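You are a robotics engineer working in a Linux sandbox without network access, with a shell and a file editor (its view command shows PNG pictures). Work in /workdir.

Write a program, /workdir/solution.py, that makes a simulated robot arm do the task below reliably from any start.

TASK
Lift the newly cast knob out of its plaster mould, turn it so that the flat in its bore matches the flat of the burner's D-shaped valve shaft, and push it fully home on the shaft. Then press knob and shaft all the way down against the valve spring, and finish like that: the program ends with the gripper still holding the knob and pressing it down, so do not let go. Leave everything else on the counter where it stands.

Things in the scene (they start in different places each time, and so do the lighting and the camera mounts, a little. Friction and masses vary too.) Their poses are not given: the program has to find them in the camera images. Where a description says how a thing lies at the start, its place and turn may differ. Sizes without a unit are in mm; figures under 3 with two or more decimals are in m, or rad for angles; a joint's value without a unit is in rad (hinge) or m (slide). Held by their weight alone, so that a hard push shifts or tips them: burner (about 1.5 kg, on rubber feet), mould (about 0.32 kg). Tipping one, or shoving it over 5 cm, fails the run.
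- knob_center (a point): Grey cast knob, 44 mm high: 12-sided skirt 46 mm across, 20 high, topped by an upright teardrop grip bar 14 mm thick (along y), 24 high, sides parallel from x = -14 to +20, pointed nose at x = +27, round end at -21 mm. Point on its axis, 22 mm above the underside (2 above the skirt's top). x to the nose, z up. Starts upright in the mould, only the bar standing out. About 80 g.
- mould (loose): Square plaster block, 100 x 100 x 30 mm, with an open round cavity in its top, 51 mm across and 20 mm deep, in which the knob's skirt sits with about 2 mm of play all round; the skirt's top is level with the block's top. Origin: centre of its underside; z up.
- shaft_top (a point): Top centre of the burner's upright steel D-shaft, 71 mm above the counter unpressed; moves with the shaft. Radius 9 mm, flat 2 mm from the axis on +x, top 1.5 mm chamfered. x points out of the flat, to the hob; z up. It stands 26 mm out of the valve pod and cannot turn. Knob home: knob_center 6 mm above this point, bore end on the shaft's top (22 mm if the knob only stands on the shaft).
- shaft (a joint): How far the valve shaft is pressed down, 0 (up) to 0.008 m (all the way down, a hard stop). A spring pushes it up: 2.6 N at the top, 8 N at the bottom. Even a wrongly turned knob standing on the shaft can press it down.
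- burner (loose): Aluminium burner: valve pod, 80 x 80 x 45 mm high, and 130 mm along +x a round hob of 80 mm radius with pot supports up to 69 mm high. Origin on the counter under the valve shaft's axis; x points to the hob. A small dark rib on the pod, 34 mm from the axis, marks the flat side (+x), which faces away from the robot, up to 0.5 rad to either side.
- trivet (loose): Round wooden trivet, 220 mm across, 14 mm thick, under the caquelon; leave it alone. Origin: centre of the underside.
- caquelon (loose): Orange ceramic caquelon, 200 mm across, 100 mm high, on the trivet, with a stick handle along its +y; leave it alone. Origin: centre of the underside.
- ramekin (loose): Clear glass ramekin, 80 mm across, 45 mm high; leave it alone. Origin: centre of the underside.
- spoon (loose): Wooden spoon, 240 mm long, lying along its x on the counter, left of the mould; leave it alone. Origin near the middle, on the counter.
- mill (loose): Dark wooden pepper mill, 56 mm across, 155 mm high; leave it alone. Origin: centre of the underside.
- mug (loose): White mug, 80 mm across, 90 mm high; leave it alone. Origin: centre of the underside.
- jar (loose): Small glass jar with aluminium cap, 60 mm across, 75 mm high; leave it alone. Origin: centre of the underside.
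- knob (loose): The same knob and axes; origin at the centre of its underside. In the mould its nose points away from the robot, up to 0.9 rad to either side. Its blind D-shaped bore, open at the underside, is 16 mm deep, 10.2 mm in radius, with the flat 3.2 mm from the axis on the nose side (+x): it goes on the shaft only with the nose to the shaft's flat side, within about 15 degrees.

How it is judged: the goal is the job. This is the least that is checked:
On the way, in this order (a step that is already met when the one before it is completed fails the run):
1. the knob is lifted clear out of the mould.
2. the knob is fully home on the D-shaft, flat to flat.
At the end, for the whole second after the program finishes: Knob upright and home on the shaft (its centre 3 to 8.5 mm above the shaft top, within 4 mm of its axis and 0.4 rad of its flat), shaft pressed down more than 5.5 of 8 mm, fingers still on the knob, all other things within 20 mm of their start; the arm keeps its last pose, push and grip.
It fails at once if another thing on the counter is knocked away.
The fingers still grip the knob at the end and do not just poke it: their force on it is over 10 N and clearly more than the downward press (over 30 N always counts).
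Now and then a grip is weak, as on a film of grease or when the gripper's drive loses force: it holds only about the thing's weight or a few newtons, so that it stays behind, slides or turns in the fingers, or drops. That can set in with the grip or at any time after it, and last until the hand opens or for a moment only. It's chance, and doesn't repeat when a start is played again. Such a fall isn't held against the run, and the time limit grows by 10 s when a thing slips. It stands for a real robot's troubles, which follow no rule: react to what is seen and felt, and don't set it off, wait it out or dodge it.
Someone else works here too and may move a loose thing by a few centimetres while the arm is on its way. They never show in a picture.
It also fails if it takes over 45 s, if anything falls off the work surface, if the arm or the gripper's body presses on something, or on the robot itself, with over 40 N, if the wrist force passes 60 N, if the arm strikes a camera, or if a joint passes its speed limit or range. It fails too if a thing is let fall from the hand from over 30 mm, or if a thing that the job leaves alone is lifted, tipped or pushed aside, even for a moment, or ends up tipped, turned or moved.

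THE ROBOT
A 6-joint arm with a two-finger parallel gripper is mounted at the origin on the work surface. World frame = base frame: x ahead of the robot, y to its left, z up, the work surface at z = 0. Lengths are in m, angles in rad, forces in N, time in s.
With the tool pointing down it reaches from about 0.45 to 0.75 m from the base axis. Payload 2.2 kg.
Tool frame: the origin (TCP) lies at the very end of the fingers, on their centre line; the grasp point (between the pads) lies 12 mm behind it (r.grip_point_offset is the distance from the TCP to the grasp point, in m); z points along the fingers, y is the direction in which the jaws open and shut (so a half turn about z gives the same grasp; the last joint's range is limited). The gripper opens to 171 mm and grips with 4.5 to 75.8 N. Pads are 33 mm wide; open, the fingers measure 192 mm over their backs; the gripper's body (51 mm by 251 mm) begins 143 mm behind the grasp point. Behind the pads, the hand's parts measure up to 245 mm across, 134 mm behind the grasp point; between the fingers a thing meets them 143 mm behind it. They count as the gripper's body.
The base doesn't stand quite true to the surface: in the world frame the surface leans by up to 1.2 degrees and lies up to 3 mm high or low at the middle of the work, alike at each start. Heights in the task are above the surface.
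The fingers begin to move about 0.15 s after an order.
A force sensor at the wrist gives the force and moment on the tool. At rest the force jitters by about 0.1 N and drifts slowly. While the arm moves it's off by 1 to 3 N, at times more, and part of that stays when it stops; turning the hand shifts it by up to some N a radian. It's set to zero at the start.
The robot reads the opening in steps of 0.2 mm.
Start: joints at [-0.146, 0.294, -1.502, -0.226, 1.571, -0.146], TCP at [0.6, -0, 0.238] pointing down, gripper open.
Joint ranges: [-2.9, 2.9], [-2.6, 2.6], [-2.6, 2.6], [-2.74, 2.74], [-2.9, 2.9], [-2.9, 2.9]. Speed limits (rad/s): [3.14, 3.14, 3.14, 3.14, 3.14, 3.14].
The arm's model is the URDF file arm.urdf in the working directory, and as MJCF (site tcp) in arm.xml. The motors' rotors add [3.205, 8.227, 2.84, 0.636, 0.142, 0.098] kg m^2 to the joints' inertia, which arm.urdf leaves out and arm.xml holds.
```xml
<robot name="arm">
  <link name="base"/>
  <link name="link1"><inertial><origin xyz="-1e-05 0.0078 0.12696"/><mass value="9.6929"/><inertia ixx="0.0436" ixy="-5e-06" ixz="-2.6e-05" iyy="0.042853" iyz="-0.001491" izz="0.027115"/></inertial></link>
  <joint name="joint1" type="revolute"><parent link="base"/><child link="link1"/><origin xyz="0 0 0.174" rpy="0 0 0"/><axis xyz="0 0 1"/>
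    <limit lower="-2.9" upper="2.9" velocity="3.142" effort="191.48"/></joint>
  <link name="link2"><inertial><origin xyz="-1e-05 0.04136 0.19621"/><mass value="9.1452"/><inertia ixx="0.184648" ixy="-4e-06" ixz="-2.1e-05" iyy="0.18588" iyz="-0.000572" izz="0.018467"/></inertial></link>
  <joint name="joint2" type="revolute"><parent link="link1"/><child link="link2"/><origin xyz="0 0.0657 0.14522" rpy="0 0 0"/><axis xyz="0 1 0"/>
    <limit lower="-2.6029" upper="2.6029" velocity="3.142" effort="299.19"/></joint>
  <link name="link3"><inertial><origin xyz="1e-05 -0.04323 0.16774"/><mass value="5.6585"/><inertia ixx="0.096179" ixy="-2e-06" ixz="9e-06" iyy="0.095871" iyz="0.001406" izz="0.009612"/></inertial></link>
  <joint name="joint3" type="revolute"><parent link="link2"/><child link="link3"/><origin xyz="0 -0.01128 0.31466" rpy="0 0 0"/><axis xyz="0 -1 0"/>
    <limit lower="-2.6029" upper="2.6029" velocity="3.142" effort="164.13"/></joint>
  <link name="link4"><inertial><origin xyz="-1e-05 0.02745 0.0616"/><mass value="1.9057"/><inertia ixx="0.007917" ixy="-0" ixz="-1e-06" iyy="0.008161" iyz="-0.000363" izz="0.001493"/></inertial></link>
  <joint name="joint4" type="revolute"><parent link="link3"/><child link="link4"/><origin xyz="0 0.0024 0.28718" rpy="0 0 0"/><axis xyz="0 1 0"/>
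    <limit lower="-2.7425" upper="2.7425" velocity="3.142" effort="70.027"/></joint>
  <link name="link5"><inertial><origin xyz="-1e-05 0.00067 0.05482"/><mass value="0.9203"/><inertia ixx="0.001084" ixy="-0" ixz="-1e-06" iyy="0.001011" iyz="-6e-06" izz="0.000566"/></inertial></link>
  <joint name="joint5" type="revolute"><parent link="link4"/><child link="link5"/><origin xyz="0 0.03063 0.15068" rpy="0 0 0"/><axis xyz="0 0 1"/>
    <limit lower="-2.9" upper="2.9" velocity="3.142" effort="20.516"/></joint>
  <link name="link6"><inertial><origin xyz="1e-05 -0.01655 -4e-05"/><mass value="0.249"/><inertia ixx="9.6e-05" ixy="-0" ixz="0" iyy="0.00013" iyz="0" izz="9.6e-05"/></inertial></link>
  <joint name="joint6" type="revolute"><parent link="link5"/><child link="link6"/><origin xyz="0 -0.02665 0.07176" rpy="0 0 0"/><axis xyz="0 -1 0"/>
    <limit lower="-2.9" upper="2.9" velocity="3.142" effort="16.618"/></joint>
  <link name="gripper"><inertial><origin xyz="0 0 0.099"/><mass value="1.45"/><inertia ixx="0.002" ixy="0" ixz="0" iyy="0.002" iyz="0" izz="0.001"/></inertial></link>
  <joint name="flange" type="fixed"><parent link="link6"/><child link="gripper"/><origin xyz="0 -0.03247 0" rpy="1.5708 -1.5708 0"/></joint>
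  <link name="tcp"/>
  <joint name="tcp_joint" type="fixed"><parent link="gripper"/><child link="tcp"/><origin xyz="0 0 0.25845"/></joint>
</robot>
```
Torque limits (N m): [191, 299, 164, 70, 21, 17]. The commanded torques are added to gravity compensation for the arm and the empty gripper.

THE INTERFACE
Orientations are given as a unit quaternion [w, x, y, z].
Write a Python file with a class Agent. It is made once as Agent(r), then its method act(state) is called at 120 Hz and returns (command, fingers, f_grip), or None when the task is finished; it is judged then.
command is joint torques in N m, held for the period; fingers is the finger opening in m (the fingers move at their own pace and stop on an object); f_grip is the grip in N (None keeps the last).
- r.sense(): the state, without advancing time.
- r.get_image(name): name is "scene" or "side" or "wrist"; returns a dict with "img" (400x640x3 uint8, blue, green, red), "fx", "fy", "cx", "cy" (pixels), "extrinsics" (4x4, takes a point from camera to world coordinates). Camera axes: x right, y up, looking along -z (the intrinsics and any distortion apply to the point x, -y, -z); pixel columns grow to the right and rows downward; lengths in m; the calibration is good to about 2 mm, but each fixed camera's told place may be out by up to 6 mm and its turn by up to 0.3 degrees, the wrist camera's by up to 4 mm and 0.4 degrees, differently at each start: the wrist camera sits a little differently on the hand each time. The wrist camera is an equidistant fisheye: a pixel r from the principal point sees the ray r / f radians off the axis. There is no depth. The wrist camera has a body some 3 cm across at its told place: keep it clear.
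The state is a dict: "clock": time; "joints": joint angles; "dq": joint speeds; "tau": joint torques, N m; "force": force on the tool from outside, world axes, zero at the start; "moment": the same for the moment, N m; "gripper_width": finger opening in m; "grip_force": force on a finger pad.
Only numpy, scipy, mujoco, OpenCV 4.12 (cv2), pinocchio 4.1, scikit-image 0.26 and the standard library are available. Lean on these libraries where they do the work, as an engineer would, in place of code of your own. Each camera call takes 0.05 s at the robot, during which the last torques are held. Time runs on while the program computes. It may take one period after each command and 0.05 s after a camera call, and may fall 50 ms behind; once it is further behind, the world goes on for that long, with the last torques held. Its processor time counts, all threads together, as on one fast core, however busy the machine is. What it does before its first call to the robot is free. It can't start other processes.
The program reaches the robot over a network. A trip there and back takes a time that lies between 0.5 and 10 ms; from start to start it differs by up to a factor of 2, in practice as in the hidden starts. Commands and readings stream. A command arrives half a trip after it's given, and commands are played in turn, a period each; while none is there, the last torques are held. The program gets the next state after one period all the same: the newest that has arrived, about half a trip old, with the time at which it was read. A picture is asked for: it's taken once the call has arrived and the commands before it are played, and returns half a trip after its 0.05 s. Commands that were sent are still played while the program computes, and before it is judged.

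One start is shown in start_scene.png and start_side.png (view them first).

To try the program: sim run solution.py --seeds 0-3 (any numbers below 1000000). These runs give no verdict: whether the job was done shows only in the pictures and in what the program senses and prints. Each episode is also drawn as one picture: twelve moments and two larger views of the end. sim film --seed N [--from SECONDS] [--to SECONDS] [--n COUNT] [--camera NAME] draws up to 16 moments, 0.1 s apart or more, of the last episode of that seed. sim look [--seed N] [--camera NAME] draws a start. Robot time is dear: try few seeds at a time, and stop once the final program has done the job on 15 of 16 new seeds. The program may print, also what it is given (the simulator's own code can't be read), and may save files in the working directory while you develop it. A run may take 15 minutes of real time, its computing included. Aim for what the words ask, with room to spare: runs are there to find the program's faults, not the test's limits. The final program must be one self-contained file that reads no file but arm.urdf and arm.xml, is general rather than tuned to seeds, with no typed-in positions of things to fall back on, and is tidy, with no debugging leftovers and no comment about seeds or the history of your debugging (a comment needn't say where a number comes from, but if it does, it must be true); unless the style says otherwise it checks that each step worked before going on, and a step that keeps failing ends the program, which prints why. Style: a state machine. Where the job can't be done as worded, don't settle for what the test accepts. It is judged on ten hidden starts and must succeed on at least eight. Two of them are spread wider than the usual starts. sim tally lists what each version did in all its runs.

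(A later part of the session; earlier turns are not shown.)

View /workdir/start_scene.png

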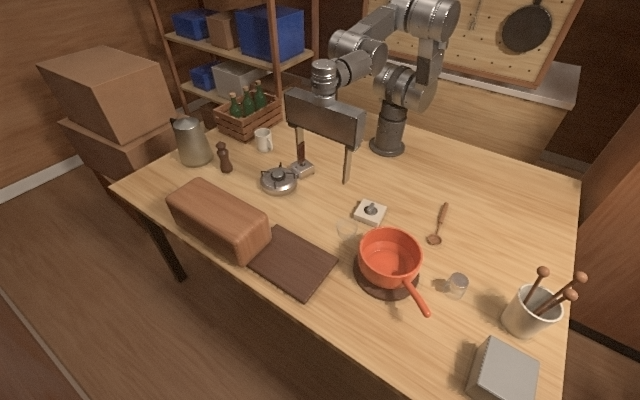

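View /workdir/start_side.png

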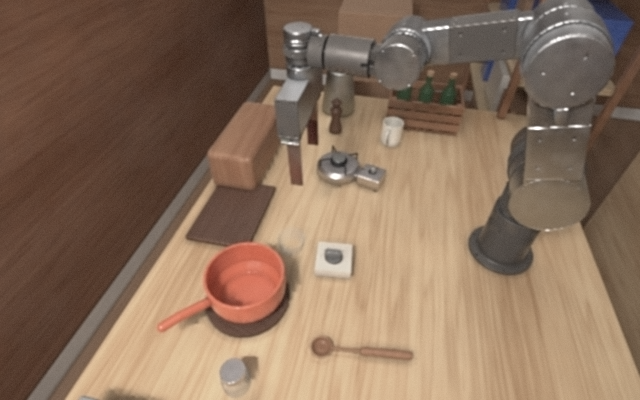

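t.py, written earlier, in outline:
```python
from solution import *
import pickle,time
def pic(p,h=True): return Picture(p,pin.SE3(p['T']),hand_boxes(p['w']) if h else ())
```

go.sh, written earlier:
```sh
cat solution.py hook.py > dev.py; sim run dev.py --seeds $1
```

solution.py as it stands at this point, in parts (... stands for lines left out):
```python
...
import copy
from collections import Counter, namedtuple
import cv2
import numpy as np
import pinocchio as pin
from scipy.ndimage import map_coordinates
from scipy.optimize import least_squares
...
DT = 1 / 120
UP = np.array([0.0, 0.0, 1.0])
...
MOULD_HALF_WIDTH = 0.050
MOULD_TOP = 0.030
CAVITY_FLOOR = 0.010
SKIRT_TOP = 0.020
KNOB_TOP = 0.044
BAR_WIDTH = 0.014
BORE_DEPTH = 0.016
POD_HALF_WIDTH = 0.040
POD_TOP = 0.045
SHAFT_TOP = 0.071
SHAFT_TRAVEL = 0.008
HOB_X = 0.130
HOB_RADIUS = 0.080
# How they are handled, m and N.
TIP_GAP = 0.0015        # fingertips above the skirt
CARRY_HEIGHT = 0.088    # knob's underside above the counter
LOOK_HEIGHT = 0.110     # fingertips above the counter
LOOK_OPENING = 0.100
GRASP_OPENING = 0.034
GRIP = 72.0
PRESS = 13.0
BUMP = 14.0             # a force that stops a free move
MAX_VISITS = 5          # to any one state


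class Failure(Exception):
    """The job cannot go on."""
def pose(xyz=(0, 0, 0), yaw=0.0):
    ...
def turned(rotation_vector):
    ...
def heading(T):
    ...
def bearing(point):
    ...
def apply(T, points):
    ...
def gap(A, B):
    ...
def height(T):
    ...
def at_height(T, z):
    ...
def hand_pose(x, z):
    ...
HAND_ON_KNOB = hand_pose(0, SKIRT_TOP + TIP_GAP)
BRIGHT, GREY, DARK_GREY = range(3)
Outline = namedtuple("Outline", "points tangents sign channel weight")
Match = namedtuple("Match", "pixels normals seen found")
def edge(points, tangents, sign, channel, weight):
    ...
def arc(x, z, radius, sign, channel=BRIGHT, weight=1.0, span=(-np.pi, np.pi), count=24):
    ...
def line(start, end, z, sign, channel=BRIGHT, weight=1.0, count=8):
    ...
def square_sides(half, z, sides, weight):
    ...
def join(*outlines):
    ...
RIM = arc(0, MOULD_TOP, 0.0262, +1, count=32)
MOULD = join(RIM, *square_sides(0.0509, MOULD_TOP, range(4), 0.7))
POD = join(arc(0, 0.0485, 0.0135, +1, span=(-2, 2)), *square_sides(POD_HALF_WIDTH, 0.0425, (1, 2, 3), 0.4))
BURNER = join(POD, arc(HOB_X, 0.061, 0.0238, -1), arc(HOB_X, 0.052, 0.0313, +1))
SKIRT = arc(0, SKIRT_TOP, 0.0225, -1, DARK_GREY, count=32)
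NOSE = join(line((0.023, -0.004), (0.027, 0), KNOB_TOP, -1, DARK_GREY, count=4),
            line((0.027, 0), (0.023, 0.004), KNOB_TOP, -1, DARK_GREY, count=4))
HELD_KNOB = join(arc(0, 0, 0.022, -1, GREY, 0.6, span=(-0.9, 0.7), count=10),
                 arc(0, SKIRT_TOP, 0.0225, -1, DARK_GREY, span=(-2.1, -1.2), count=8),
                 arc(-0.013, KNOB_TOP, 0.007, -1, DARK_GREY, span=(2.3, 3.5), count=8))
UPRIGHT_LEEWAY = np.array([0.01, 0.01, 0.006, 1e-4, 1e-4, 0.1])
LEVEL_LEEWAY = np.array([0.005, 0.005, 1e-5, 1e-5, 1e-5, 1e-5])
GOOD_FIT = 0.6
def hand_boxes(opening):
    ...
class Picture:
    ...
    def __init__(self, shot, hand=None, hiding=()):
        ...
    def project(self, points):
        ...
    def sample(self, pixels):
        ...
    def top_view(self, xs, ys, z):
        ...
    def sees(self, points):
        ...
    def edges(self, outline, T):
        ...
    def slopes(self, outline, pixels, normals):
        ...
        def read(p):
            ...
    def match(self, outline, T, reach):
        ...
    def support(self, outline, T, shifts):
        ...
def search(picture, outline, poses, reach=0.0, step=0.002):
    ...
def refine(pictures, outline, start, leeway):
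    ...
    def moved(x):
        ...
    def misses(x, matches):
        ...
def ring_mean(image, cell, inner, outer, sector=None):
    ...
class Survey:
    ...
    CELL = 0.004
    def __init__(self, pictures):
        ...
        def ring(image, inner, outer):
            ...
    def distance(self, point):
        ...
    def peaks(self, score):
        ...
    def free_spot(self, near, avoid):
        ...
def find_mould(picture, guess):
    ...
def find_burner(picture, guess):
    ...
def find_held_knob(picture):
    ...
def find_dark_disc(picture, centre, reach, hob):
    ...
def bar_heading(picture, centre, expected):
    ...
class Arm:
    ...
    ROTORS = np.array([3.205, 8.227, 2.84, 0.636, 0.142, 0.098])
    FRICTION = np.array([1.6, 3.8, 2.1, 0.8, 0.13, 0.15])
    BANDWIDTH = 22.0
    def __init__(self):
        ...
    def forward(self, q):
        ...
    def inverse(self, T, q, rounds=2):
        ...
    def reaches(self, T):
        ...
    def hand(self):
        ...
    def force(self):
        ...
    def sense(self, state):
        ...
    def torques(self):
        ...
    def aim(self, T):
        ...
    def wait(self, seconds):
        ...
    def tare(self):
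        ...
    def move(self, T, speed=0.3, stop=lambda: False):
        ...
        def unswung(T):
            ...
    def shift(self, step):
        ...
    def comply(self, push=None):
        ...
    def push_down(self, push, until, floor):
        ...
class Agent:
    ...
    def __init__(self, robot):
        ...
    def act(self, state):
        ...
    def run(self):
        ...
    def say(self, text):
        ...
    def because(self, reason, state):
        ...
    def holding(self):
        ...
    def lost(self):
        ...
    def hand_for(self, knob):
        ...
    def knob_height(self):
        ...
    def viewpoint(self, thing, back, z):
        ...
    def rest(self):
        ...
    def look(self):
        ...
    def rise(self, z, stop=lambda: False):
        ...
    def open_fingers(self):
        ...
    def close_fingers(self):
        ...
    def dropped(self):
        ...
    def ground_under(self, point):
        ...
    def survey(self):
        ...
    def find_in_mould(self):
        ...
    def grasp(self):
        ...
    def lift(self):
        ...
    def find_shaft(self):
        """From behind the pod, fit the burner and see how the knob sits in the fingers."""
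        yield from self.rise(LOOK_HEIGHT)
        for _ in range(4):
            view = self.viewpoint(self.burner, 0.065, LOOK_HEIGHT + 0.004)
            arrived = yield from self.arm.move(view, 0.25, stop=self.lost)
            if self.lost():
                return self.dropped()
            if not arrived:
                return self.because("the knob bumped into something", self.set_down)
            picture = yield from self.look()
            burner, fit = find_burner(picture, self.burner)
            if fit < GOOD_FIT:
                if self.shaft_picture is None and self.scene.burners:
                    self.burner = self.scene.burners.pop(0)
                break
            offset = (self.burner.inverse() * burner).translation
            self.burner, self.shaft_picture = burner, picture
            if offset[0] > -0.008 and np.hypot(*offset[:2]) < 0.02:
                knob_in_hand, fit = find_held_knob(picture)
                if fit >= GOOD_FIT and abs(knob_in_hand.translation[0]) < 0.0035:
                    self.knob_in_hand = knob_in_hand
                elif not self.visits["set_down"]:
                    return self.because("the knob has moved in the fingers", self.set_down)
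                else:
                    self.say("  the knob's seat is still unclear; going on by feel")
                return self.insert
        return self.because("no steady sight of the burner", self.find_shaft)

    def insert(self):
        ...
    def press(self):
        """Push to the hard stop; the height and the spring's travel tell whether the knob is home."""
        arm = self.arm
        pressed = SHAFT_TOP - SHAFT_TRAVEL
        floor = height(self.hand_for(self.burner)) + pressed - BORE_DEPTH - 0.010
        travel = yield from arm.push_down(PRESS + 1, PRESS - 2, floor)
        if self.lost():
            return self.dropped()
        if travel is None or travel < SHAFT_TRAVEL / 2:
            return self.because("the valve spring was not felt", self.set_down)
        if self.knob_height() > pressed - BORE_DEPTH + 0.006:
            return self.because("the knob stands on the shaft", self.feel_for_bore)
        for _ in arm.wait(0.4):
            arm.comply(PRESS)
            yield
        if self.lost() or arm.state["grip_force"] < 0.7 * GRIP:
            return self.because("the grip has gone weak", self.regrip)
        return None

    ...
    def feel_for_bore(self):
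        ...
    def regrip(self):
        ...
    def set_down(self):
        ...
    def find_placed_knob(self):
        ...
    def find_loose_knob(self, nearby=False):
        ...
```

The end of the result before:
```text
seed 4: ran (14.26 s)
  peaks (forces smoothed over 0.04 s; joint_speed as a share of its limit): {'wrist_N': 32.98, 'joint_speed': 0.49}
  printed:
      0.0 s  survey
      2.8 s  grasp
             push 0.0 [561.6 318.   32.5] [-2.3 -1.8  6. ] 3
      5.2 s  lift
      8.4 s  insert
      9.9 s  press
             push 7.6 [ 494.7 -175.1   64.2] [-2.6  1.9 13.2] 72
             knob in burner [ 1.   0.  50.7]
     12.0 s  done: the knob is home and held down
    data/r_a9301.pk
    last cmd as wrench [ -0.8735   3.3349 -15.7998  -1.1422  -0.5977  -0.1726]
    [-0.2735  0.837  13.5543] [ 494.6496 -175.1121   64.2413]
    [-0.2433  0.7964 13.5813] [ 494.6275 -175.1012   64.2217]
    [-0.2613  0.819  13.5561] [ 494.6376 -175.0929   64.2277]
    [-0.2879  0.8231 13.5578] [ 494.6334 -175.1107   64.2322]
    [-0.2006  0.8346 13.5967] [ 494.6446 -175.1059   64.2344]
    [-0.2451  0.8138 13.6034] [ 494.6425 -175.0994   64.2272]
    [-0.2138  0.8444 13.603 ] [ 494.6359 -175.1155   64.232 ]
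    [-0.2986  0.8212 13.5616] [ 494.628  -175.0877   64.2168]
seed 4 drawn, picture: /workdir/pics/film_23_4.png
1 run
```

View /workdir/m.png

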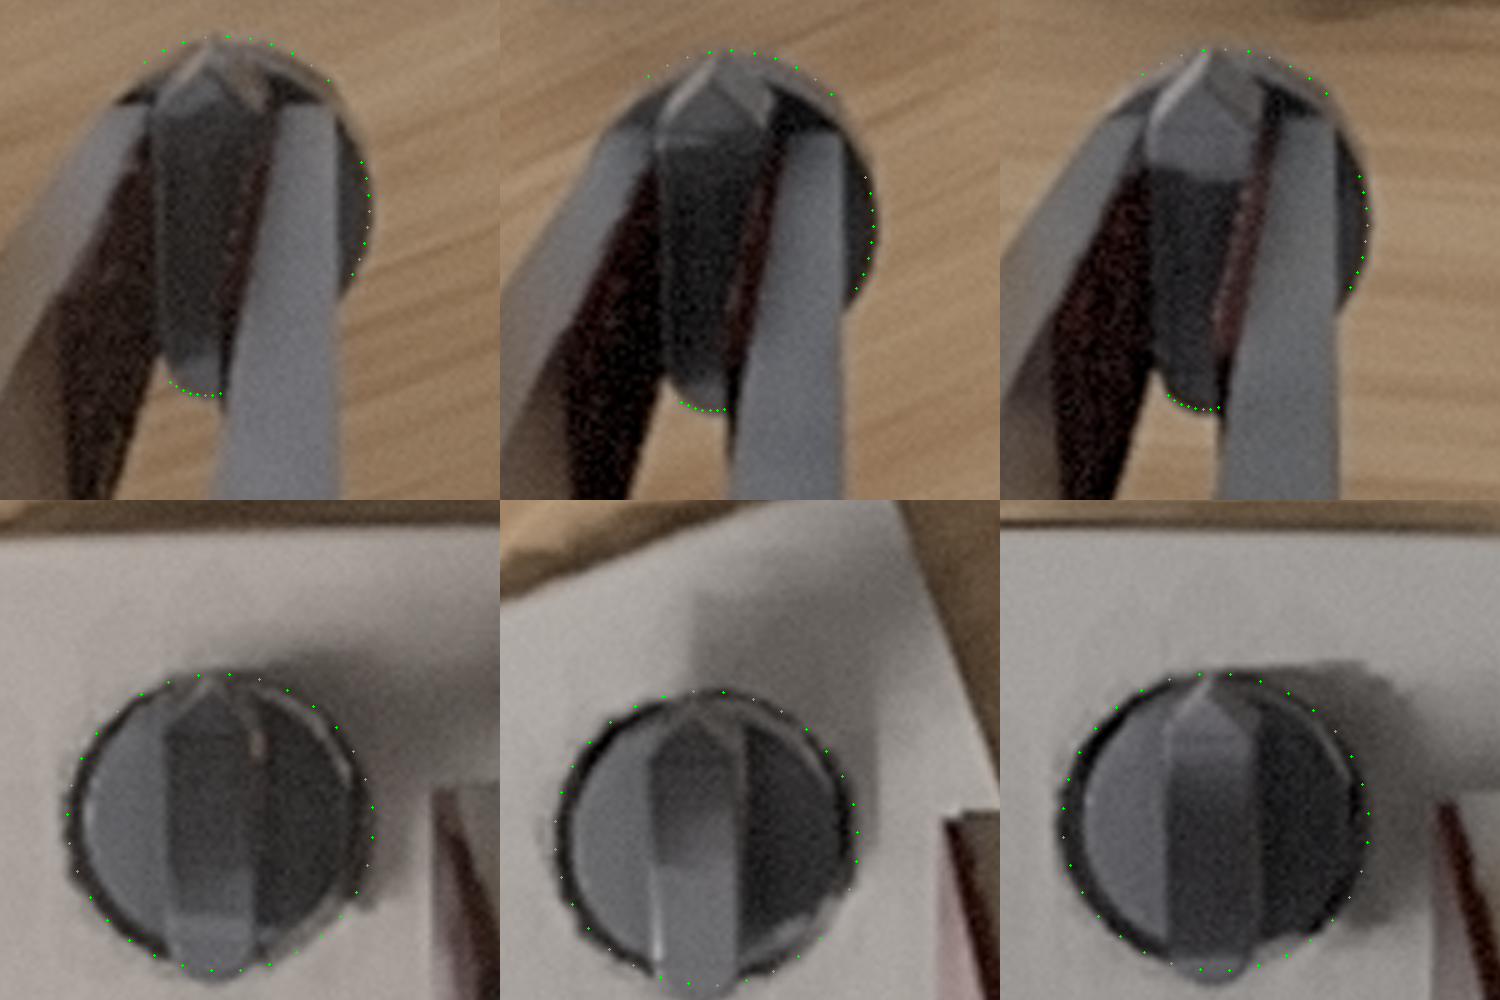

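```bash
cd /workdir; sim film --seed 4 --from 12.7 --to 14.2 --n 16 --camera wrist; sed -i 's/0,0,-12,0,0,0/0,0,-6,0,0,0/; s/^PRESS = 13.0/PRESS = 11.0/' dev.py; sim run dev.py --seeds 4 | grep -v find_; ls -t pics | head -3
```

```text
picture: /workdir/pics/part_0_4.png
seed 4: ran (14.5 s)
  peaks (forces smoothed over 0.04 s; joint_speed as a share of its limit): {'wrist_N': 30.2, 'joint_speed': 0.49}
  printed:
      0.0 s  survey
      2.8 s  grasp
             push 0.0 [561.6 318.   32.5] [-2.3 -1.8  6. ] 3
      5.2 s  lift
      8.4 s  insert
      9.9 s  press
             push 7.7 [ 494.5 -175.    64.3] [-1.5  1.5 10.1] 72
             knob in burner [ 0.7  0.  50.8]
     12.2 s  done: the knob is home and held down
    data/r_a9301.pk
    last cmd as wrench [  1.3553   2.8516 -19.5374  -1.8602  -1.4395  -0.1795]
    [-0.8117  1.2576 11.5928] [ 494.4905 -175.006    64.2551]
    [-0.821   1.2643 11.6358] [ 494.5097 -175.0043   64.275 ]
    [-0.7947  1.2296 11.6308] [ 494.5014 -175.0032   64.2654]
    [-0.7474  1.2552 11.6083] [ 494.4968 -175.0004   64.2604]
    [-0.7388  1.2834 11.6696] [ 494.4962 -175.0129   64.2658]
    [-0.8517  1.2544 11.6537] [ 494.4921 -175.0033   64.2595]
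    [-0.8274  1.2194 11.65  ] [ 494.5087 -175.0066   64.2715]
    [-0.8204  1.2226 11.6079] [ 494.5053 -175.0118   64.2768]
seed 4 drawn, picture: /workdir/pics/film_24_4.png
1 run
film_24_4.png
part_0_4.png
film_23_4.png
```

View /workdir/pics/part_0_4.png

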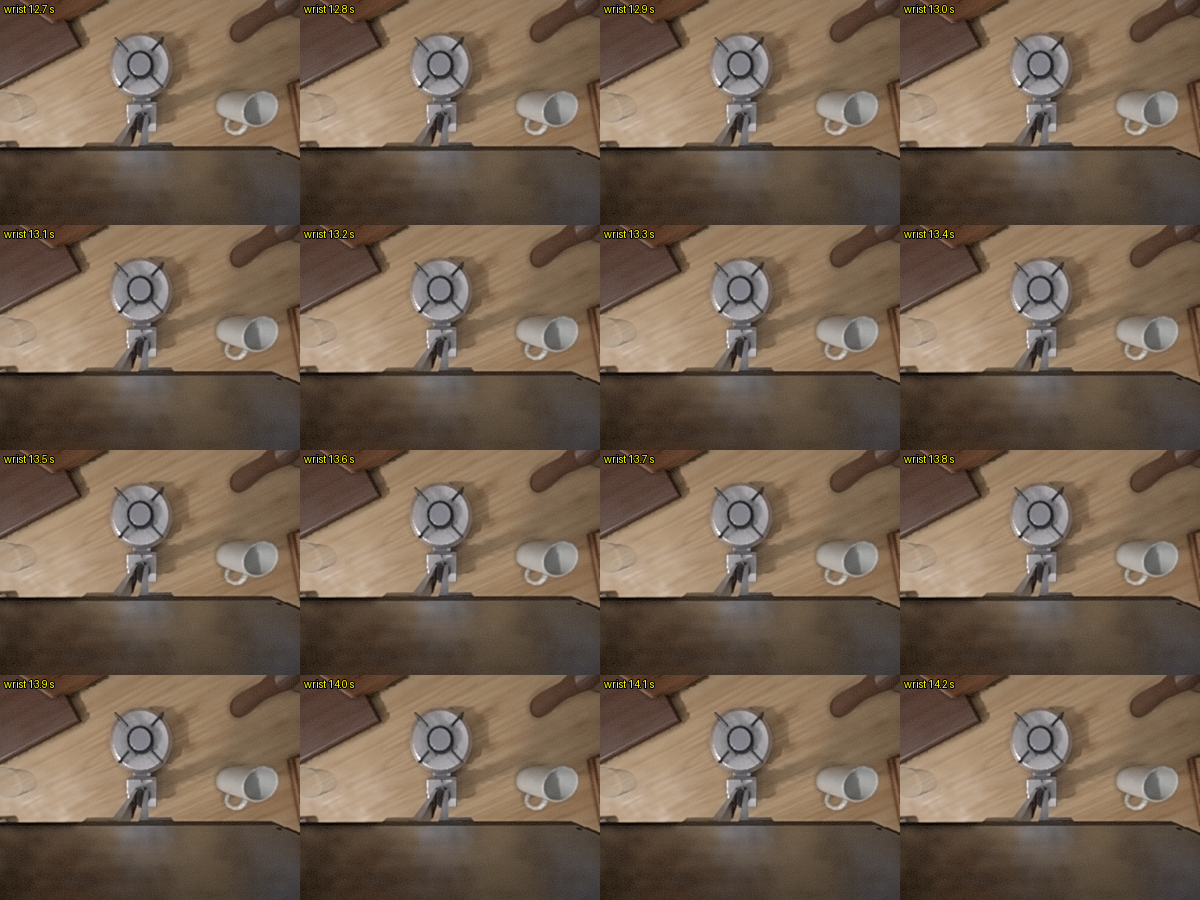

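```bash
cd /workdir; python3 - <<'E'
import cv2,numpy as np
I=cv2.imread('pics/part_0_4.png',0).astype('f4'); F=[I[r*225+15:r*225+135,c*300+5:c*300+295] for r in range(4) for c in range(4)]
print([round(float(cv2.findTransformECC(F[0],f,np.eye(2,3,dtype='f4'),cv2.MOTION_AFFINE)[1][0,0]-1)*320,2) for f in F],'mm')
E
sed -i 's/pressed - BORE_DEPTH + 0.006/pressed - BORE_DEPTH \/ 2/; s/translation\[0\]) < 0.0035/translation[0]) < 0.004/' solution.py; sh go.sh 10-19 | grep -v -e find_mould -e drawn -e survey
```

```text
[0.0, 0.01, 0.02, 0.29, 0.47, 0.48, 0.46, 0.46, 0.46, 0.46, 0.46, 0.47, 0.46, 0.46, 0.46, 0.47] mm
seed 10: ran (18.61 s)
  peaks (forces smoothed over 0.04 s; joint_speed as a share of its limit): {'wrist_N': 27.24, 'joint_speed': 0.38}
  printed:
      0.1 s  find_in_mould
      2.0 s  grasp
             push 0.1 [457.2 162.7  30.3] [-2.9 -0.9  5.3] 5
      4.4 s  lift
      4.9 s    the knob is not in the fingers
      4.9 s  find_loose_knob
             find_dark_disc [456.5 160.6  26.8] 0.78
             find_dark_disc [458.5 158.6  26.8] 0.8
      8.1 s  grasp
             push 0.1 [458.5 159.7  30.3] [-2.4 -0.6  4.4] 2
     10.9 s  lift
     11.7 s  find_shaft
             find_burner [ 433.1 -248.    -9.6] 0.88
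             find_held_knob [ 0.9 -3.4 21.5] 0.81
     13.7 s  insert
     15.2 s  press
             push 7.7 [ 431.8 -251.3   63.3] [-2.6  1.7 13.4] 72
             knob in burner [ 0.9 -0.1 49.2]
     17.3 s  done: the knob is home and held down
    data/r_a6c87.pk
seed 11: ran (13.72 s)
  peaks (forces smoothed over 0.04 s; joint_speed as a share of its limit): {'wrist_N': 27.21, 'joint_speed': 0.53}
  printed:
      0.1 s  find_in_mould
      3.2 s  grasp
             push 0.0 [399.8 353.6  32.7] [-1.5 -1.2  4.4] 4
      5.7 s  lift
      6.5 s  find_shaft
             find_burner [ 394.1 -185.6   -9.3] 0.86
             find_held_knob [ 2.2  0.9 21.5] 0.88
      9.0 s  insert
     10.4 s  press
             push 7.6 [ 393.7 -184.4   64. ] [-1.8  1.3 12.6] 72
             knob in burner [ 1.4  0.  49.4]
     12.4 s  done: the knob is home and held down
    data/r_c6b2c.pk
seed 12: ran (12.86 s)
  peaks (forces smoothed over 0.04 s; joint_speed as a share of its limit): {'wrist_N': 30.7, 'joint_speed': 0.49}
  printed:
      0.1 s  find_in_mould
      2.7 s  grasp
             push 0.1 [455.4 254.9  31.5] [-2.3 -1.   5.2] 4
      5.6 s  lift
      6.5 s  find_shaft
             find_burner [470.9  28.4   1.1] 0.94
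             find_held_knob [-0.  -1.2 21.5] 0.88
      7.8 s  insert
      9.2 s  press
             push 7.5 [471.6  27.1  66.9] [-2.4  0.1 12.5] 72
             knob in burner [ 1.1  0.2 44. ]
     11.6 s  done: the knob is home and held down
    data/r_01f8e.pk
seed 13: ran (14.53 s)
  peaks (forces smoothed over 0.04 s; joint_speed as a share of its limit): {'wrist_N': 25.76, 'joint_speed': 0.49}; upsets: ['burner was moved 32 mm at 7.6 s']
  printed:
      0.1 s  find_in_mould
      3.0 s  grasp
             push 0.0 [467.  368.1  33. ] [-2.1 -1.6  5.8] 3
      5.7 s  lift
      6.5 s  find_shaft
             find_burner [ 469.1 -169.4   -2.8] 0.92
             find_burner [ 469.1 -169.3   -2.7] 0.93
             find_held_knob [ 1.8  2.1 21.5] 1.0
      9.5 s  insert
     11.0 s  press
             push 7.6 [ 468.8 -167.2   66.5] [-2.8  1.1 13.3] 72
             knob in burner [ 1.1 -0.1 47.1]
     13.2 s  done: the knob is home and held down
    data/r_45bd9.pk
seed 14: ran (14.87 s)
  peaks (forces smoothed over 0.04 s; joint_speed as a share of its limit): {'wrist_N': 34.5, 'joint_speed': 0.49}
  printed:
      0.1 s  find_in_mould
      2.8 s  grasp
             push 0.1 [495.8 297.   32.1] [-2.3 -1.3  6.3] 4
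      5.6 s  lift
      6.4 s  find_shaft
             find_burner [ 447.6 -265.8   -3.3] 0.93
             find_burner [ 447.6 -265.8   -3.3] 0.93
             find_held_knob [ 1.   0.2 21.5] 0.96
      9.7 s  insert
     11.2 s  press
             push 7.7 [ 447.5 -266.6   62.9] [-1.7  1.5 12.6] 72
             knob in burner [ 0.6 -0.9 45. ]
     13.6 s  done: the knob is home and held down
    data/r_315e6.pk
seed 15: ran (13.37 s)
  peaks (forces smoothed over 0.04 s; joint_speed as a share of its limit): {'wrist_N': 37.21, 'joint_speed': 0.4}
  printed:
      0.1 s  find_in_mould
      2.7 s  grasp
             push 0.0 [332.4 261.6  31.4] [-1.9 -1.6  4.4] 3
      5.5 s  lift
      6.3 s  find_shaft
             find_burner [ 516.9 -125.    -2.4] 0.89
             find_held_knob [-0.5 -4.4 21.5] 0.88
      8.2 s  insert
      9.7 s  press
             push 7.8 [ 516.3 -129.3   65.1] [-2.4  1.3 13.1] 72
             knob in burner [ 0.6  0.2 45.5]
     12.1 s  done: the knob is home and held down
    data/r_c3e8f.pk
seed 16: ran (11.96 s)
  peaks (forces smoothed over 0.04 s; joint_speed as a share of its limit): {'wrist_N': 31.61, 'joint_speed': 0.5}; upsets: ['burner was moved 20 mm at 0.5 s']
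  printed:
      0.1 s  find_in_mould
      2.0 s  grasp
             push 0.0 [422.2  69.7  29.1] [-2.1 -0.4  4.3] 2
      4.9 s  lift
      5.7 s  find_shaft
             find_burner [ 461.1 -114.6   -2.5] 0.93
             find_held_knob [-1.8 -0.9 21.5] 0.96
      6.8 s  insert
      8.4 s  press
             push 7.7 [ 463.2 -115.8   65.2] [-3.5  1.7 11.3] 72
             knob in burner [ 0.2  0.1 45.5]
     10.7 s  done: the knob is home and held down
    data/r_dbd3f.pk
seed 17: ran (13.92 s)
  peaks (forces smoothed over 0.04 s; joint_speed as a share of its limit): {'wrist_N': 41.13, 'joint_speed': 0.38}
  printed:
      0.1 s  find_in_mould
      2.5 s  grasp
             push 0.1 [432.9 280.   31.8] [-2.7 -1.4  5.2] 4
      5.2 s  lift
      6.0 s  find_shaft
             find_burner [ 518.8 -309.7   -4.6] 0.89
             find_held_knob [-0.1 -0.9 21.5] 0.96
      8.8 s  insert
     10.3 s  press
             push 7.8 [ 518.7 -310.6   62.6] [-3.   2.5 12.2] 72
             knob in burner [-0.1 -0.  44.5]
     12.6 s  done: the knob is home and held down
    data/r_776b2.pk
seed 18: ran (13.02 s)
  peaks (forces smoothed over 0.04 s; joint_speed as a share of its limit): {'wrist_N': 33.0, 'joint_speed': 0.38}; upsets: ['burner was moved 35 mm at 6.5 s']
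  printed:
      0.1 s  find_in_mould
      2.1 s  grasp
             push 0.0 [408.4 187.2  30.5] [-1.9 -0.5  4.2] 3
      5.0 s  lift
      5.8 s  find_shaft
             find_burner [ 460.9 -125.5   -5.2] 0.92
             find_burner [ 460.5 -125.6   -1.9] 0.89
             find_held_knob [-0.4  0.1 21.5] 0.88
      8.0 s  insert
      9.5 s  press
             push 7.5 [ 461.3 -125.8   65. ] [-3.5  2.  11.5] 72
             knob in burner [ 0.6  0.1 44.1]
     11.7 s  done: the knob is home and held down
    data/r_f8d59.pk
seed 19: ran (12.3 s)
  peaks (forces smoothed over 0.04 s; joint_speed as a share of its limit): {'wrist_N': 39.53, 'joint_speed': 0.4}
  printed:
      0.1 s  find_in_mould
      2.3 s  grasp
             push 0.0 [428.6 182.9  30.6] [-2.5 -0.7  4.2] 2
      4.8 s  lift
      5.6 s  find_shaft
             find_burner [ 552.3 -157.    -6. ] 0.88
             find_held_knob [ 0.3 -2.8 21.5] 1.0
      7.3 s  insert
      8.8 s  press
             push 7.9 [ 551.5 -159.6   64.8] [-2.7  1.5 12.8] 72
             knob in burner [ 0.8  0.1 47. ]
     11.0 s  done: the knob is home and held down
    data/r_8e70f.pk
10 run
```

```bash
cd /workdir; sed -i 's/^PRESS = 13.0/PRESS = 11.5/; s/push_down(PRESS + 1, PRESS - 2, floor)/push_down(PRESS + 2, PRESS - 1, floor)/' solution.py
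cat > inj.py <<'E'
_B=Agent
class Agent(_B):
    t0=None
    def say(s,t):
        _B.say(s,t)
        if t==STATE and s.t0 is None:
            s.t0=s.arm.state['clock']+DELAY
            if MODE=='off': s.knob_in_hand=pose((0.004,0.002,0))*s.knob_in_hand
    def act(s,st):
        if MODE=='weak' and s.t0 and not s.visits['regrip']: st=dict(st,grip_force=25)
        o=_B.act(s,st)
        if o and MODE=='drop' and s.t0 and 0<st['clock']-s.t0<.3: return o[0],.017,o[2]
        return o
E
cat > inj.sh <<'E'
(cat solution.py hook.py; echo "MODE,STATE,DELAY='$2','$3',$4"; cat inj.py) > dev_$1.py; echo "== $@"; sim run dev_$1.py --seeds $1 | grep -v -e find_mould -e survey; rm dev_$1.py
E
sh inj.sh 20 drop find_shaft 0.6; sh inj.sh 21 drop lift 0.45;  sh inj.sh 22 drop insert 0.15; sh inj.sh 23 drop insert 0.9; sh inj.sh 24 off insert 0; sh inj.sh 25 weak press 0
```

```text
== 20 drop find_shaft 0.6
seed 20: ran (34.35 s)
  peaks (forces smoothed over 0.04 s; joint_speed as a share of its limit): {'wrist_N': 42.52, 'joint_speed': 0.51}; upsets: ['burner was moved 26 mm at 6.2 s']
  printed:
      0.1 s  find_in_mould
      1.8 s  grasp
             push 0.1 [550.2 130.1  30.1] [-1.5 -0.8  4. ] 3
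      4.6 s  lift
      5.4 s  find_shaft
      6.4 s    the knob is not in the fingers
      6.4 s  find_loose_knob
             find_dark_disc [ 554.7 -139.7   22.3] 0.6
             find_dark_disc [ 556.7 -141.7   22.3] 0.69
      9.8 s  grasp
     11.7 s    the fingers bumped into something
     11.7 s  find_loose_knob
             find_dark_disc [ 564.2 -145.6   22.3] 0.66
             find_dark_disc [ 564.2 -145.6   22.3] 0.69
     15.0 s  grasp
     16.5 s    the fingers bumped into something
     16.5 s  find_loose_knob
             find_dark_disc [ 572.2 -150.2   22.3] 0.64
             find_dark_disc [ 570.2 -150.2   22.3] 0.65
     20.0 s  grasp
             push 0.5 [ 567.2 -149.1   28.9] [-0.2  1.2  4.8] 2
     22.6 s    the fingers did not close on the bar
     22.6 s  find_loose_knob
             find_dark_disc [ 572.3 -151.3   22.3] 0.62
             find_dark_disc [ 572.3 -151.3   22.3] 0.67
     26.4 s  grasp
             push 0.6 [ 567.8 -148.1   30.1] [-0.1  0.6  3.7] 1
     28.9 s    the fingers did not close on the bar
     28.9 s  find_loose_knob
             find_dark_disc [ 576.9 -154.4   22.3] 0.61
             find_dark_disc [ 576.9 -154.4   22.3] 0.65
     33.0 s  giving up: grasp keeps failing
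    data/r_46745.pk
seed 20 drawn, picture: /workdir/pics/film_35_20.png
1 run
== 21 drop lift 0.45
seed 21: ran (20.73 s)
  peaks (forces smoothed over 0.04 s; joint_speed as a share of its limit): {'wrist_N': 34.8, 'joint_speed': 0.46}
  printed:
      0.1 s  find_in_mould
      2.5 s  grasp
             push 0.0 [529.7 259.   31.7] [-2.2 -1.3  6.2] 3
      5.2 s  lift
      6.0 s    the knob is not in the fingers
      6.0 s  find_loose_knob
             find_dark_disc [530.5 258.5  32.1] 0.79
             find_dark_disc [530.5 258.5  32.1] 0.76
      9.0 s  grasp
             push 0.0 [529.7 256.1  31.7] [-2.1 -0.8  6.1] 3
     12.2 s  lift
     13.0 s  find_shaft
             find_burner [ 560.6 -226.5  -12. ] 1.0
             find_burner [ 560.3 -226.7   -8. ] 0.86
             find_held_knob [-0.3 -0.  21.5] 1.0
     15.8 s  insert
     17.3 s  press
             push 7.6 [ 560.9 -226.9   63.7] [-3.1  1.5 12.2] 72
             knob in burner [ 0.6  0.3 46.5]
     19.4 s  done: the knob is home and held down
    data/r_afd14.pk
seed 21 drawn, picture: /workdir/pics/film_36_21.png
1 run
== 22 drop insert 0.15
seed 22: ran (13.62 s)
  peaks (forces smoothed over 0.04 s; joint_speed as a share of its limit): {'wrist_N': 5.95, 'joint_speed': 0.58}
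  printed:
      0.1 s  find_in_mould
      2.8 s  grasp
             push 0.0 [434.7 251.3  31.4] [-1.9 -1.1  4.5] 3
      5.2 s  lift
      6.0 s  find_shaft
             find_burner [ 464.7 -104.2   -7.9] 0.88
             find_held_knob [ 0.5  0.  21.5] 0.88
      7.9 s  insert
      8.4 s    the knob is not in the fingers
      8.4 s  find_loose_knob
             find_dark_disc [ 355.  -165.6   57.1] 0.64
             find_dark_disc [ 339.  -171.6   18.5] 0.86
     12.3 s  grasp
     12.3 s  giving up: [ 0.335 -0.167  0.061] is out of the arm's reach
    data/r_ea223.pk
seed 22 drawn, picture: /workdir/pics/film_37_22.png
1 run
== 23 drop insert 0.9
seed 23: ran (35.86 s)
  peaks (forces smoothed over 0.04 s; joint_speed as a share of its limit): {'wrist_N': 36.03, 'joint_speed': 0.5}; upsets: ['burner was moved 27 mm at 7.2 s']
  printed:
      0.1 s  find_in_mould
      2.7 s  grasp
             push 0.0 [519.4 269.6  31.8] [-1.6 -0.9  6.2] 3
      5.5 s  lift
      6.4 s  find_shaft
             find_burner [ 509.  -142.    -4.6] 0.91
             find_burner [ 508.9 -142.    -4.1] 0.91
             find_held_knob [-0.2  0.  21.5] 0.92
      9.0 s  insert
     10.2 s    the knob is not in the fingers
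     10.2 s  find_loose_knob
             find_dark_disc [ 507.5 -148.3   86.9] 0.44
             find_dark_disc [ 507.5 -148.3   86.9] 0.47
     13.3 s  grasp
             push 2.5 [ 511.7 -145.6   67.7] [-0.9  1.1  3.3] 2
     17.2 s  lift
     17.8 s  find_shaft
             find_burner [ 508.8 -142.    -4.4] 0.88
             find_held_knob [-4.4 -0.1 21.5] 0.88
     18.5 s    the knob has moved in the fingers
     18.5 s  set_down
             push 0.1 [485.   -4.2  18.2] [-1.2 -0.   4.8] 72
     22.6 s  find_placed_knob
             find_dark_disc [480.    0.   23.8] 0.95
     25.4 s  grasp
             push 0.1 [481.7   4.4  18.2] [-1.3 -0.3  6.3] 3
     28.9 s  lift
     29.9 s  find_shaft
             find_burner [ 508.7 -142.    -4.5] 0.93
             find_held_knob [-0.1 -0.  21.5] 1.0
     30.8 s  insert
     32.3 s  press
             push 7.8 [ 509.  -142.1   64.7] [-3.4  1.5 10.9] 72
             knob in burner [ 0.1  0.3 44.5]
     34.6 s  done: the knob is home and held down
    data/r_3ab15.pk
seed 23 drawn, picture: /workdir/pics/film_38_23.png
1 run
== 24 off insert 0
seed 24: ran (23.98 s)
  peaks (forces smoothed over 0.04 s; joint_speed as a share of its limit): {'wrist_N': 32.97, 'joint_speed': 0.53}; upsets: ['burner was moved 35 mm at 14.9 s']
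  printed:
      0.1 s  find_in_mould
      2.8 s  grasp
             push -0.0 [405.8 216.2  30.9] [-1.9 -1.5  4.5] 3
      5.4 s  lift
      5.8 s    the knob is not in the fingers
      5.8 s  find_loose_knob
             find_dark_disc [403.2 217.9  29.6] 0.69
             find_dark_disc [403.2 217.9  29.6] 0.68
     10.2 s  grasp
             push 0.1 [406.9 219.8  31. ] [-2.5 -1.2  5.1] 4
     13.1 s  lift
     13.9 s  find_shaft
             find_burner [ 480.4 -226.2   -5.1] 0.89
             find_burner [ 480.7 -226.3   -6.5] 0.85
             find_held_knob [ 1.6 -3.5 21.5] 0.92
     16.7 s  insert
     18.1 s  press
             push 8.8 [ 476.2 -228.    77.9] [-0.9  1.5 11.9] 13
             knob in burner [ 1.3 -0.2 61.6]
     19.3 s    the knob stands on the shaft
     19.3 s  feel_for_bore
     21.1 s  press
             push 7.8 [ 477.9 -230.1   63.5] [-3.   2.4 10.8] 72
             knob in burner [ 3.  -2.3 47.2]
     22.7 s  done: the knob is home and held down
    data/r_f44fd.pk
seed 24 drawn, picture: /workdir/pics/film_39_24.png
1 run
== 25 weak press 0
seed 25: ran (14.6 s)
  peaks (forces smoothed over 0.04 s; joint_speed as a share of its limit): {'wrist_N': 21.31, 'joint_speed': 0.42}
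  printed:
      0.1 s  find_in_mould
      2.0 s  grasp
             push -0.0 [493.4 101.2  29.6] [-2.1 -0.   4. ] 2
      4.6 s  lift
      5.5 s  find_shaft
             find_burner [ 405.1 -121.8   -3.9] 0.97
             find_held_knob [-1.  -3.3 21.5] 0.92
      6.9 s  insert
      8.4 s  press
             push 7.4 [ 406.4 -125.5   64.9] [-3.2  1.4 13.2] 25
             knob in burner [ 0.7 -0.1 46.4]
     10.7 s    the grip has gone weak
     10.7 s  regrip
     12.1 s  press
             push 7.8 [ 406.4 -125.8   65.2] [-1.1  0.9 12.7] 72
             knob in burner [ 0.7 -0.4 46.8]
     13.3 s  done: the knob is home and held down
    data/r_17563.pk
seed 25 drawn, picture: /workdir/pics/film_40_25.png
1 run
```

```bash
cd /workdir; python3 - <<'E'
from t import *
R=[]
for n,ks in (('46745',(-6,-5,-1)),('ea223',(-3,-2,-1)),('3ab15',(7,8,9))):
    P,L=pickle.load(open(f'data/r_{n}.pk','rb')); print(len(P),[round(p['t'],1) for p in P])
    R.append(np.hstack([cv2.resize(P[k]['img'][70:290,200:440],None,fx=2.5,fy=2.5,interpolation=cv2.INTER_CUBIC) for k in ks]))
cv2.imwrite('m.png',np.vstack(R))
P,L=pickle.load(open('data/r_f44fd.pk','rb')); l=L[(L[:,0]>16.5)&(L[:,0]<21.3)]; print(np.c_[l[:,0],l[:,3]*1e3,l[:,7:10],l[:,10]*1e3,l[:,11]][::14])
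l=L[(L[:,0]>4.9)&(L[:,0]<6.1)]; print(np.c_[l[:,0],l[:,3]*1e3,l[:,7:10],l[:,10]*1e3,l[:,11]][::6])
E
```

View /workdir/m.png

```text
14 [0.0, 0.0, 1.1, 1.8, 7.6, 8.4, 12.9, 13.7, 18.0, 18.7, 24.6, 25.3, 31.2, 31.9]
7 [0.0, 0.0, 1.6, 2.8, 7.9, 9.6, 10.5]
12 [0.0, 0.0, 1.6, 2.7, 8.4, 9.0, 11.8, 12.5, 18.5, 24.6, 30.8, 32.1]
[[ 16.5 108.8  -0.6  -0.6  -1.4  14.   12. ]
 [ 16.6 108.9   0.2  -0.3  -1.   14.   12. ]
 [ 16.8 108.6  -0.9  -0.1  -0.7  14.   12. ]
 [ 16.9 107.2  -0.9  -0.5  -1.4  14.   12. ]
 [ 17.  105.5  -0.6  -0.7  -1.5  14.   12. ]
 [ 17.1 103.4   0.3   0.   -1.3  14.   12. ]
 [ 17.3 101.7   0.9  -0.   -1.5  14.   12. ]
 [ 17.4 101.3   0.5  -0.1  -1.6  14.   12. ]
 [ 17.5 101.   -0.1  -0.2  -0.6  14.   12. ]
 [ 17.6  96.3  -0.1   0.1  -1.7  14.   12. ]
 [ 17.7  94.1   0.    0.   -1.7  14.   12. ]
 [ 17.8  94.5   0.2   0.2  -1.   14.   12. ]
 [ 18.   94.4   0.1  -0.   -1.1  14.   12. ]
 [ 18.1  94.   -0.2   0.1   1.2  14.   12. ]
 [ 18.2  90.4  -0.3   0.3  -0.9  14.   12. ]
 [ 18.4  88.6   0.1   0.1  -0.2  14.   12. ]
 [ 18.5  86.6  -0.    0.2   1.8  14.   12. ]
 [ 18.6  84.7   0.2   0.5   2.8  14.   12.1]
 [ 18.7  83.    0.1   0.4   3.8  14.   12.2]
 [ 18.8  81.4  -0.2   0.4   4.9  14.   12.2]
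 [ 18.9  80.   -0.5   0.6   6.1  14.   12.2]
 [ 19.1  78.8  -0.5   0.6   6.6  14.   12.1]
 [ 19.2  78.   -0.9   1.3   9.5  14.   12.3]
 [ 19.3  77.9  -0.9   1.5  12.1  14.   12.4]
 [ 19.4  78.8   0.5  -0.9   6.2  14.   11.5]
 [ 19.5  81.5   0.4  -0.7   5.7  14.   12. ]
 [ 19.6  81.1   0.3  -0.4   5.   14.   11.9]
 [ 19.8  81.7   0.2  -1.1   4.9  14.   11.9]
 [ 19.9  81.8   0.4   0.5   4.8  14.   12. ]
 [ 20.   81.7  -0.7   0.1   5.1  14.   12.1]
 [ 20.1  81.9  -0.1  -0.9   4.5  14.   12. ]
 [ 20.2  81.9   0.6  -1.1   4.9  14.   12. ]
 [ 20.3  82.    0.7  -0.6   4.9  14.   12. ]
 [ 20.5  81.9   0.6   0.5   4.5  14.   12. ]
 [ 20.6  81.7   0.4   0.9   4.6  14.   12. ]
 [ 20.7  81.9  -0.4   0.6   4.7  14.   12. ]
 [ 20.8  81.9  -0.5   0.3   4.6  14.   12. ]
 [ 20.9  81.9  -0.8  -0.6   4.5  14.   12. ]
 [ 21.   81.2   0.4  -0.1   0.2  13.7  72. ]
 [ 21.2  78.8  -0.2  -0.4  -0.4  13.7  72. ]
 [ 21.3  77.1  -0.1  -0.5  -0.3  13.7  72. ]]
[[ 4.9 32.1  0.1 -0.2  0.  34.   0. ]
 [ 5.  32.1  0.2 -0.1  0.3 34.   0. ]
 [ 5.  32.   0.2 -0.2  0.4 31.9  0. ]
 [ 5.1 32.1  0.1 -0.2  0.4 27.   0. ]
 [ 5.1 32.1  0.1 -0.1  0.3 21.2  0. ]
 [ 5.2 32.1 -0.  -0.3  0.4 15.1  0.1]
 [ 5.2 32.3 -0.3 -0.2  0.6 13.7 71.9]
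 [ 5.3 32.2 -0.2 -0.2  0.3 13.7 71.9]
 [ 5.3 32.2 -0.2 -0.2  0.  13.7 71.9]
 [ 5.4 32.2 -0.1 -0.1 -0.3 13.7 72. ]
 [ 5.4 32.3  0.2 -0.1 -0.8 14.  12.8]
 [ 5.5 33.1 -0.1  0.2 -1.7 14.   4. ]
 [ 5.5 35.6 -0.3  0.2 -1.9 14.   3.4]
 [ 5.6 39.7 -0.3 -0.4 -1.5 14.   3.4]
 [ 5.6 45.2  0.1 -0.6 -1.7 14.   3.4]
 [ 5.7 52.1  0.1 -0.5 -1.2 14.   3.3]
 [ 5.7 60.2 -0.  -0.4  0.1  6.3  0. ]
 [ 5.8 66.2  0.7 -0.1  3.6  2.1  0. ]
 [ 5.8 67.4  0.8 -0.3  2.   0.7  0. ]
 [ 5.9 66.4  0.2  0.7  0.1  0.5  0. ]
 [ 5.9 66.3 -0.5 -0.4 -1.2  0.5  0. ]
 [ 6.  67.5  0.   0.   0.5  0.5  0. ]
 [ 6.  67.7  0.4 -0.6  0.5  1.4  0. ]
 [ 6.1 67.4 -0.1 -0.6 -0.3  5.6  0. ]]
```

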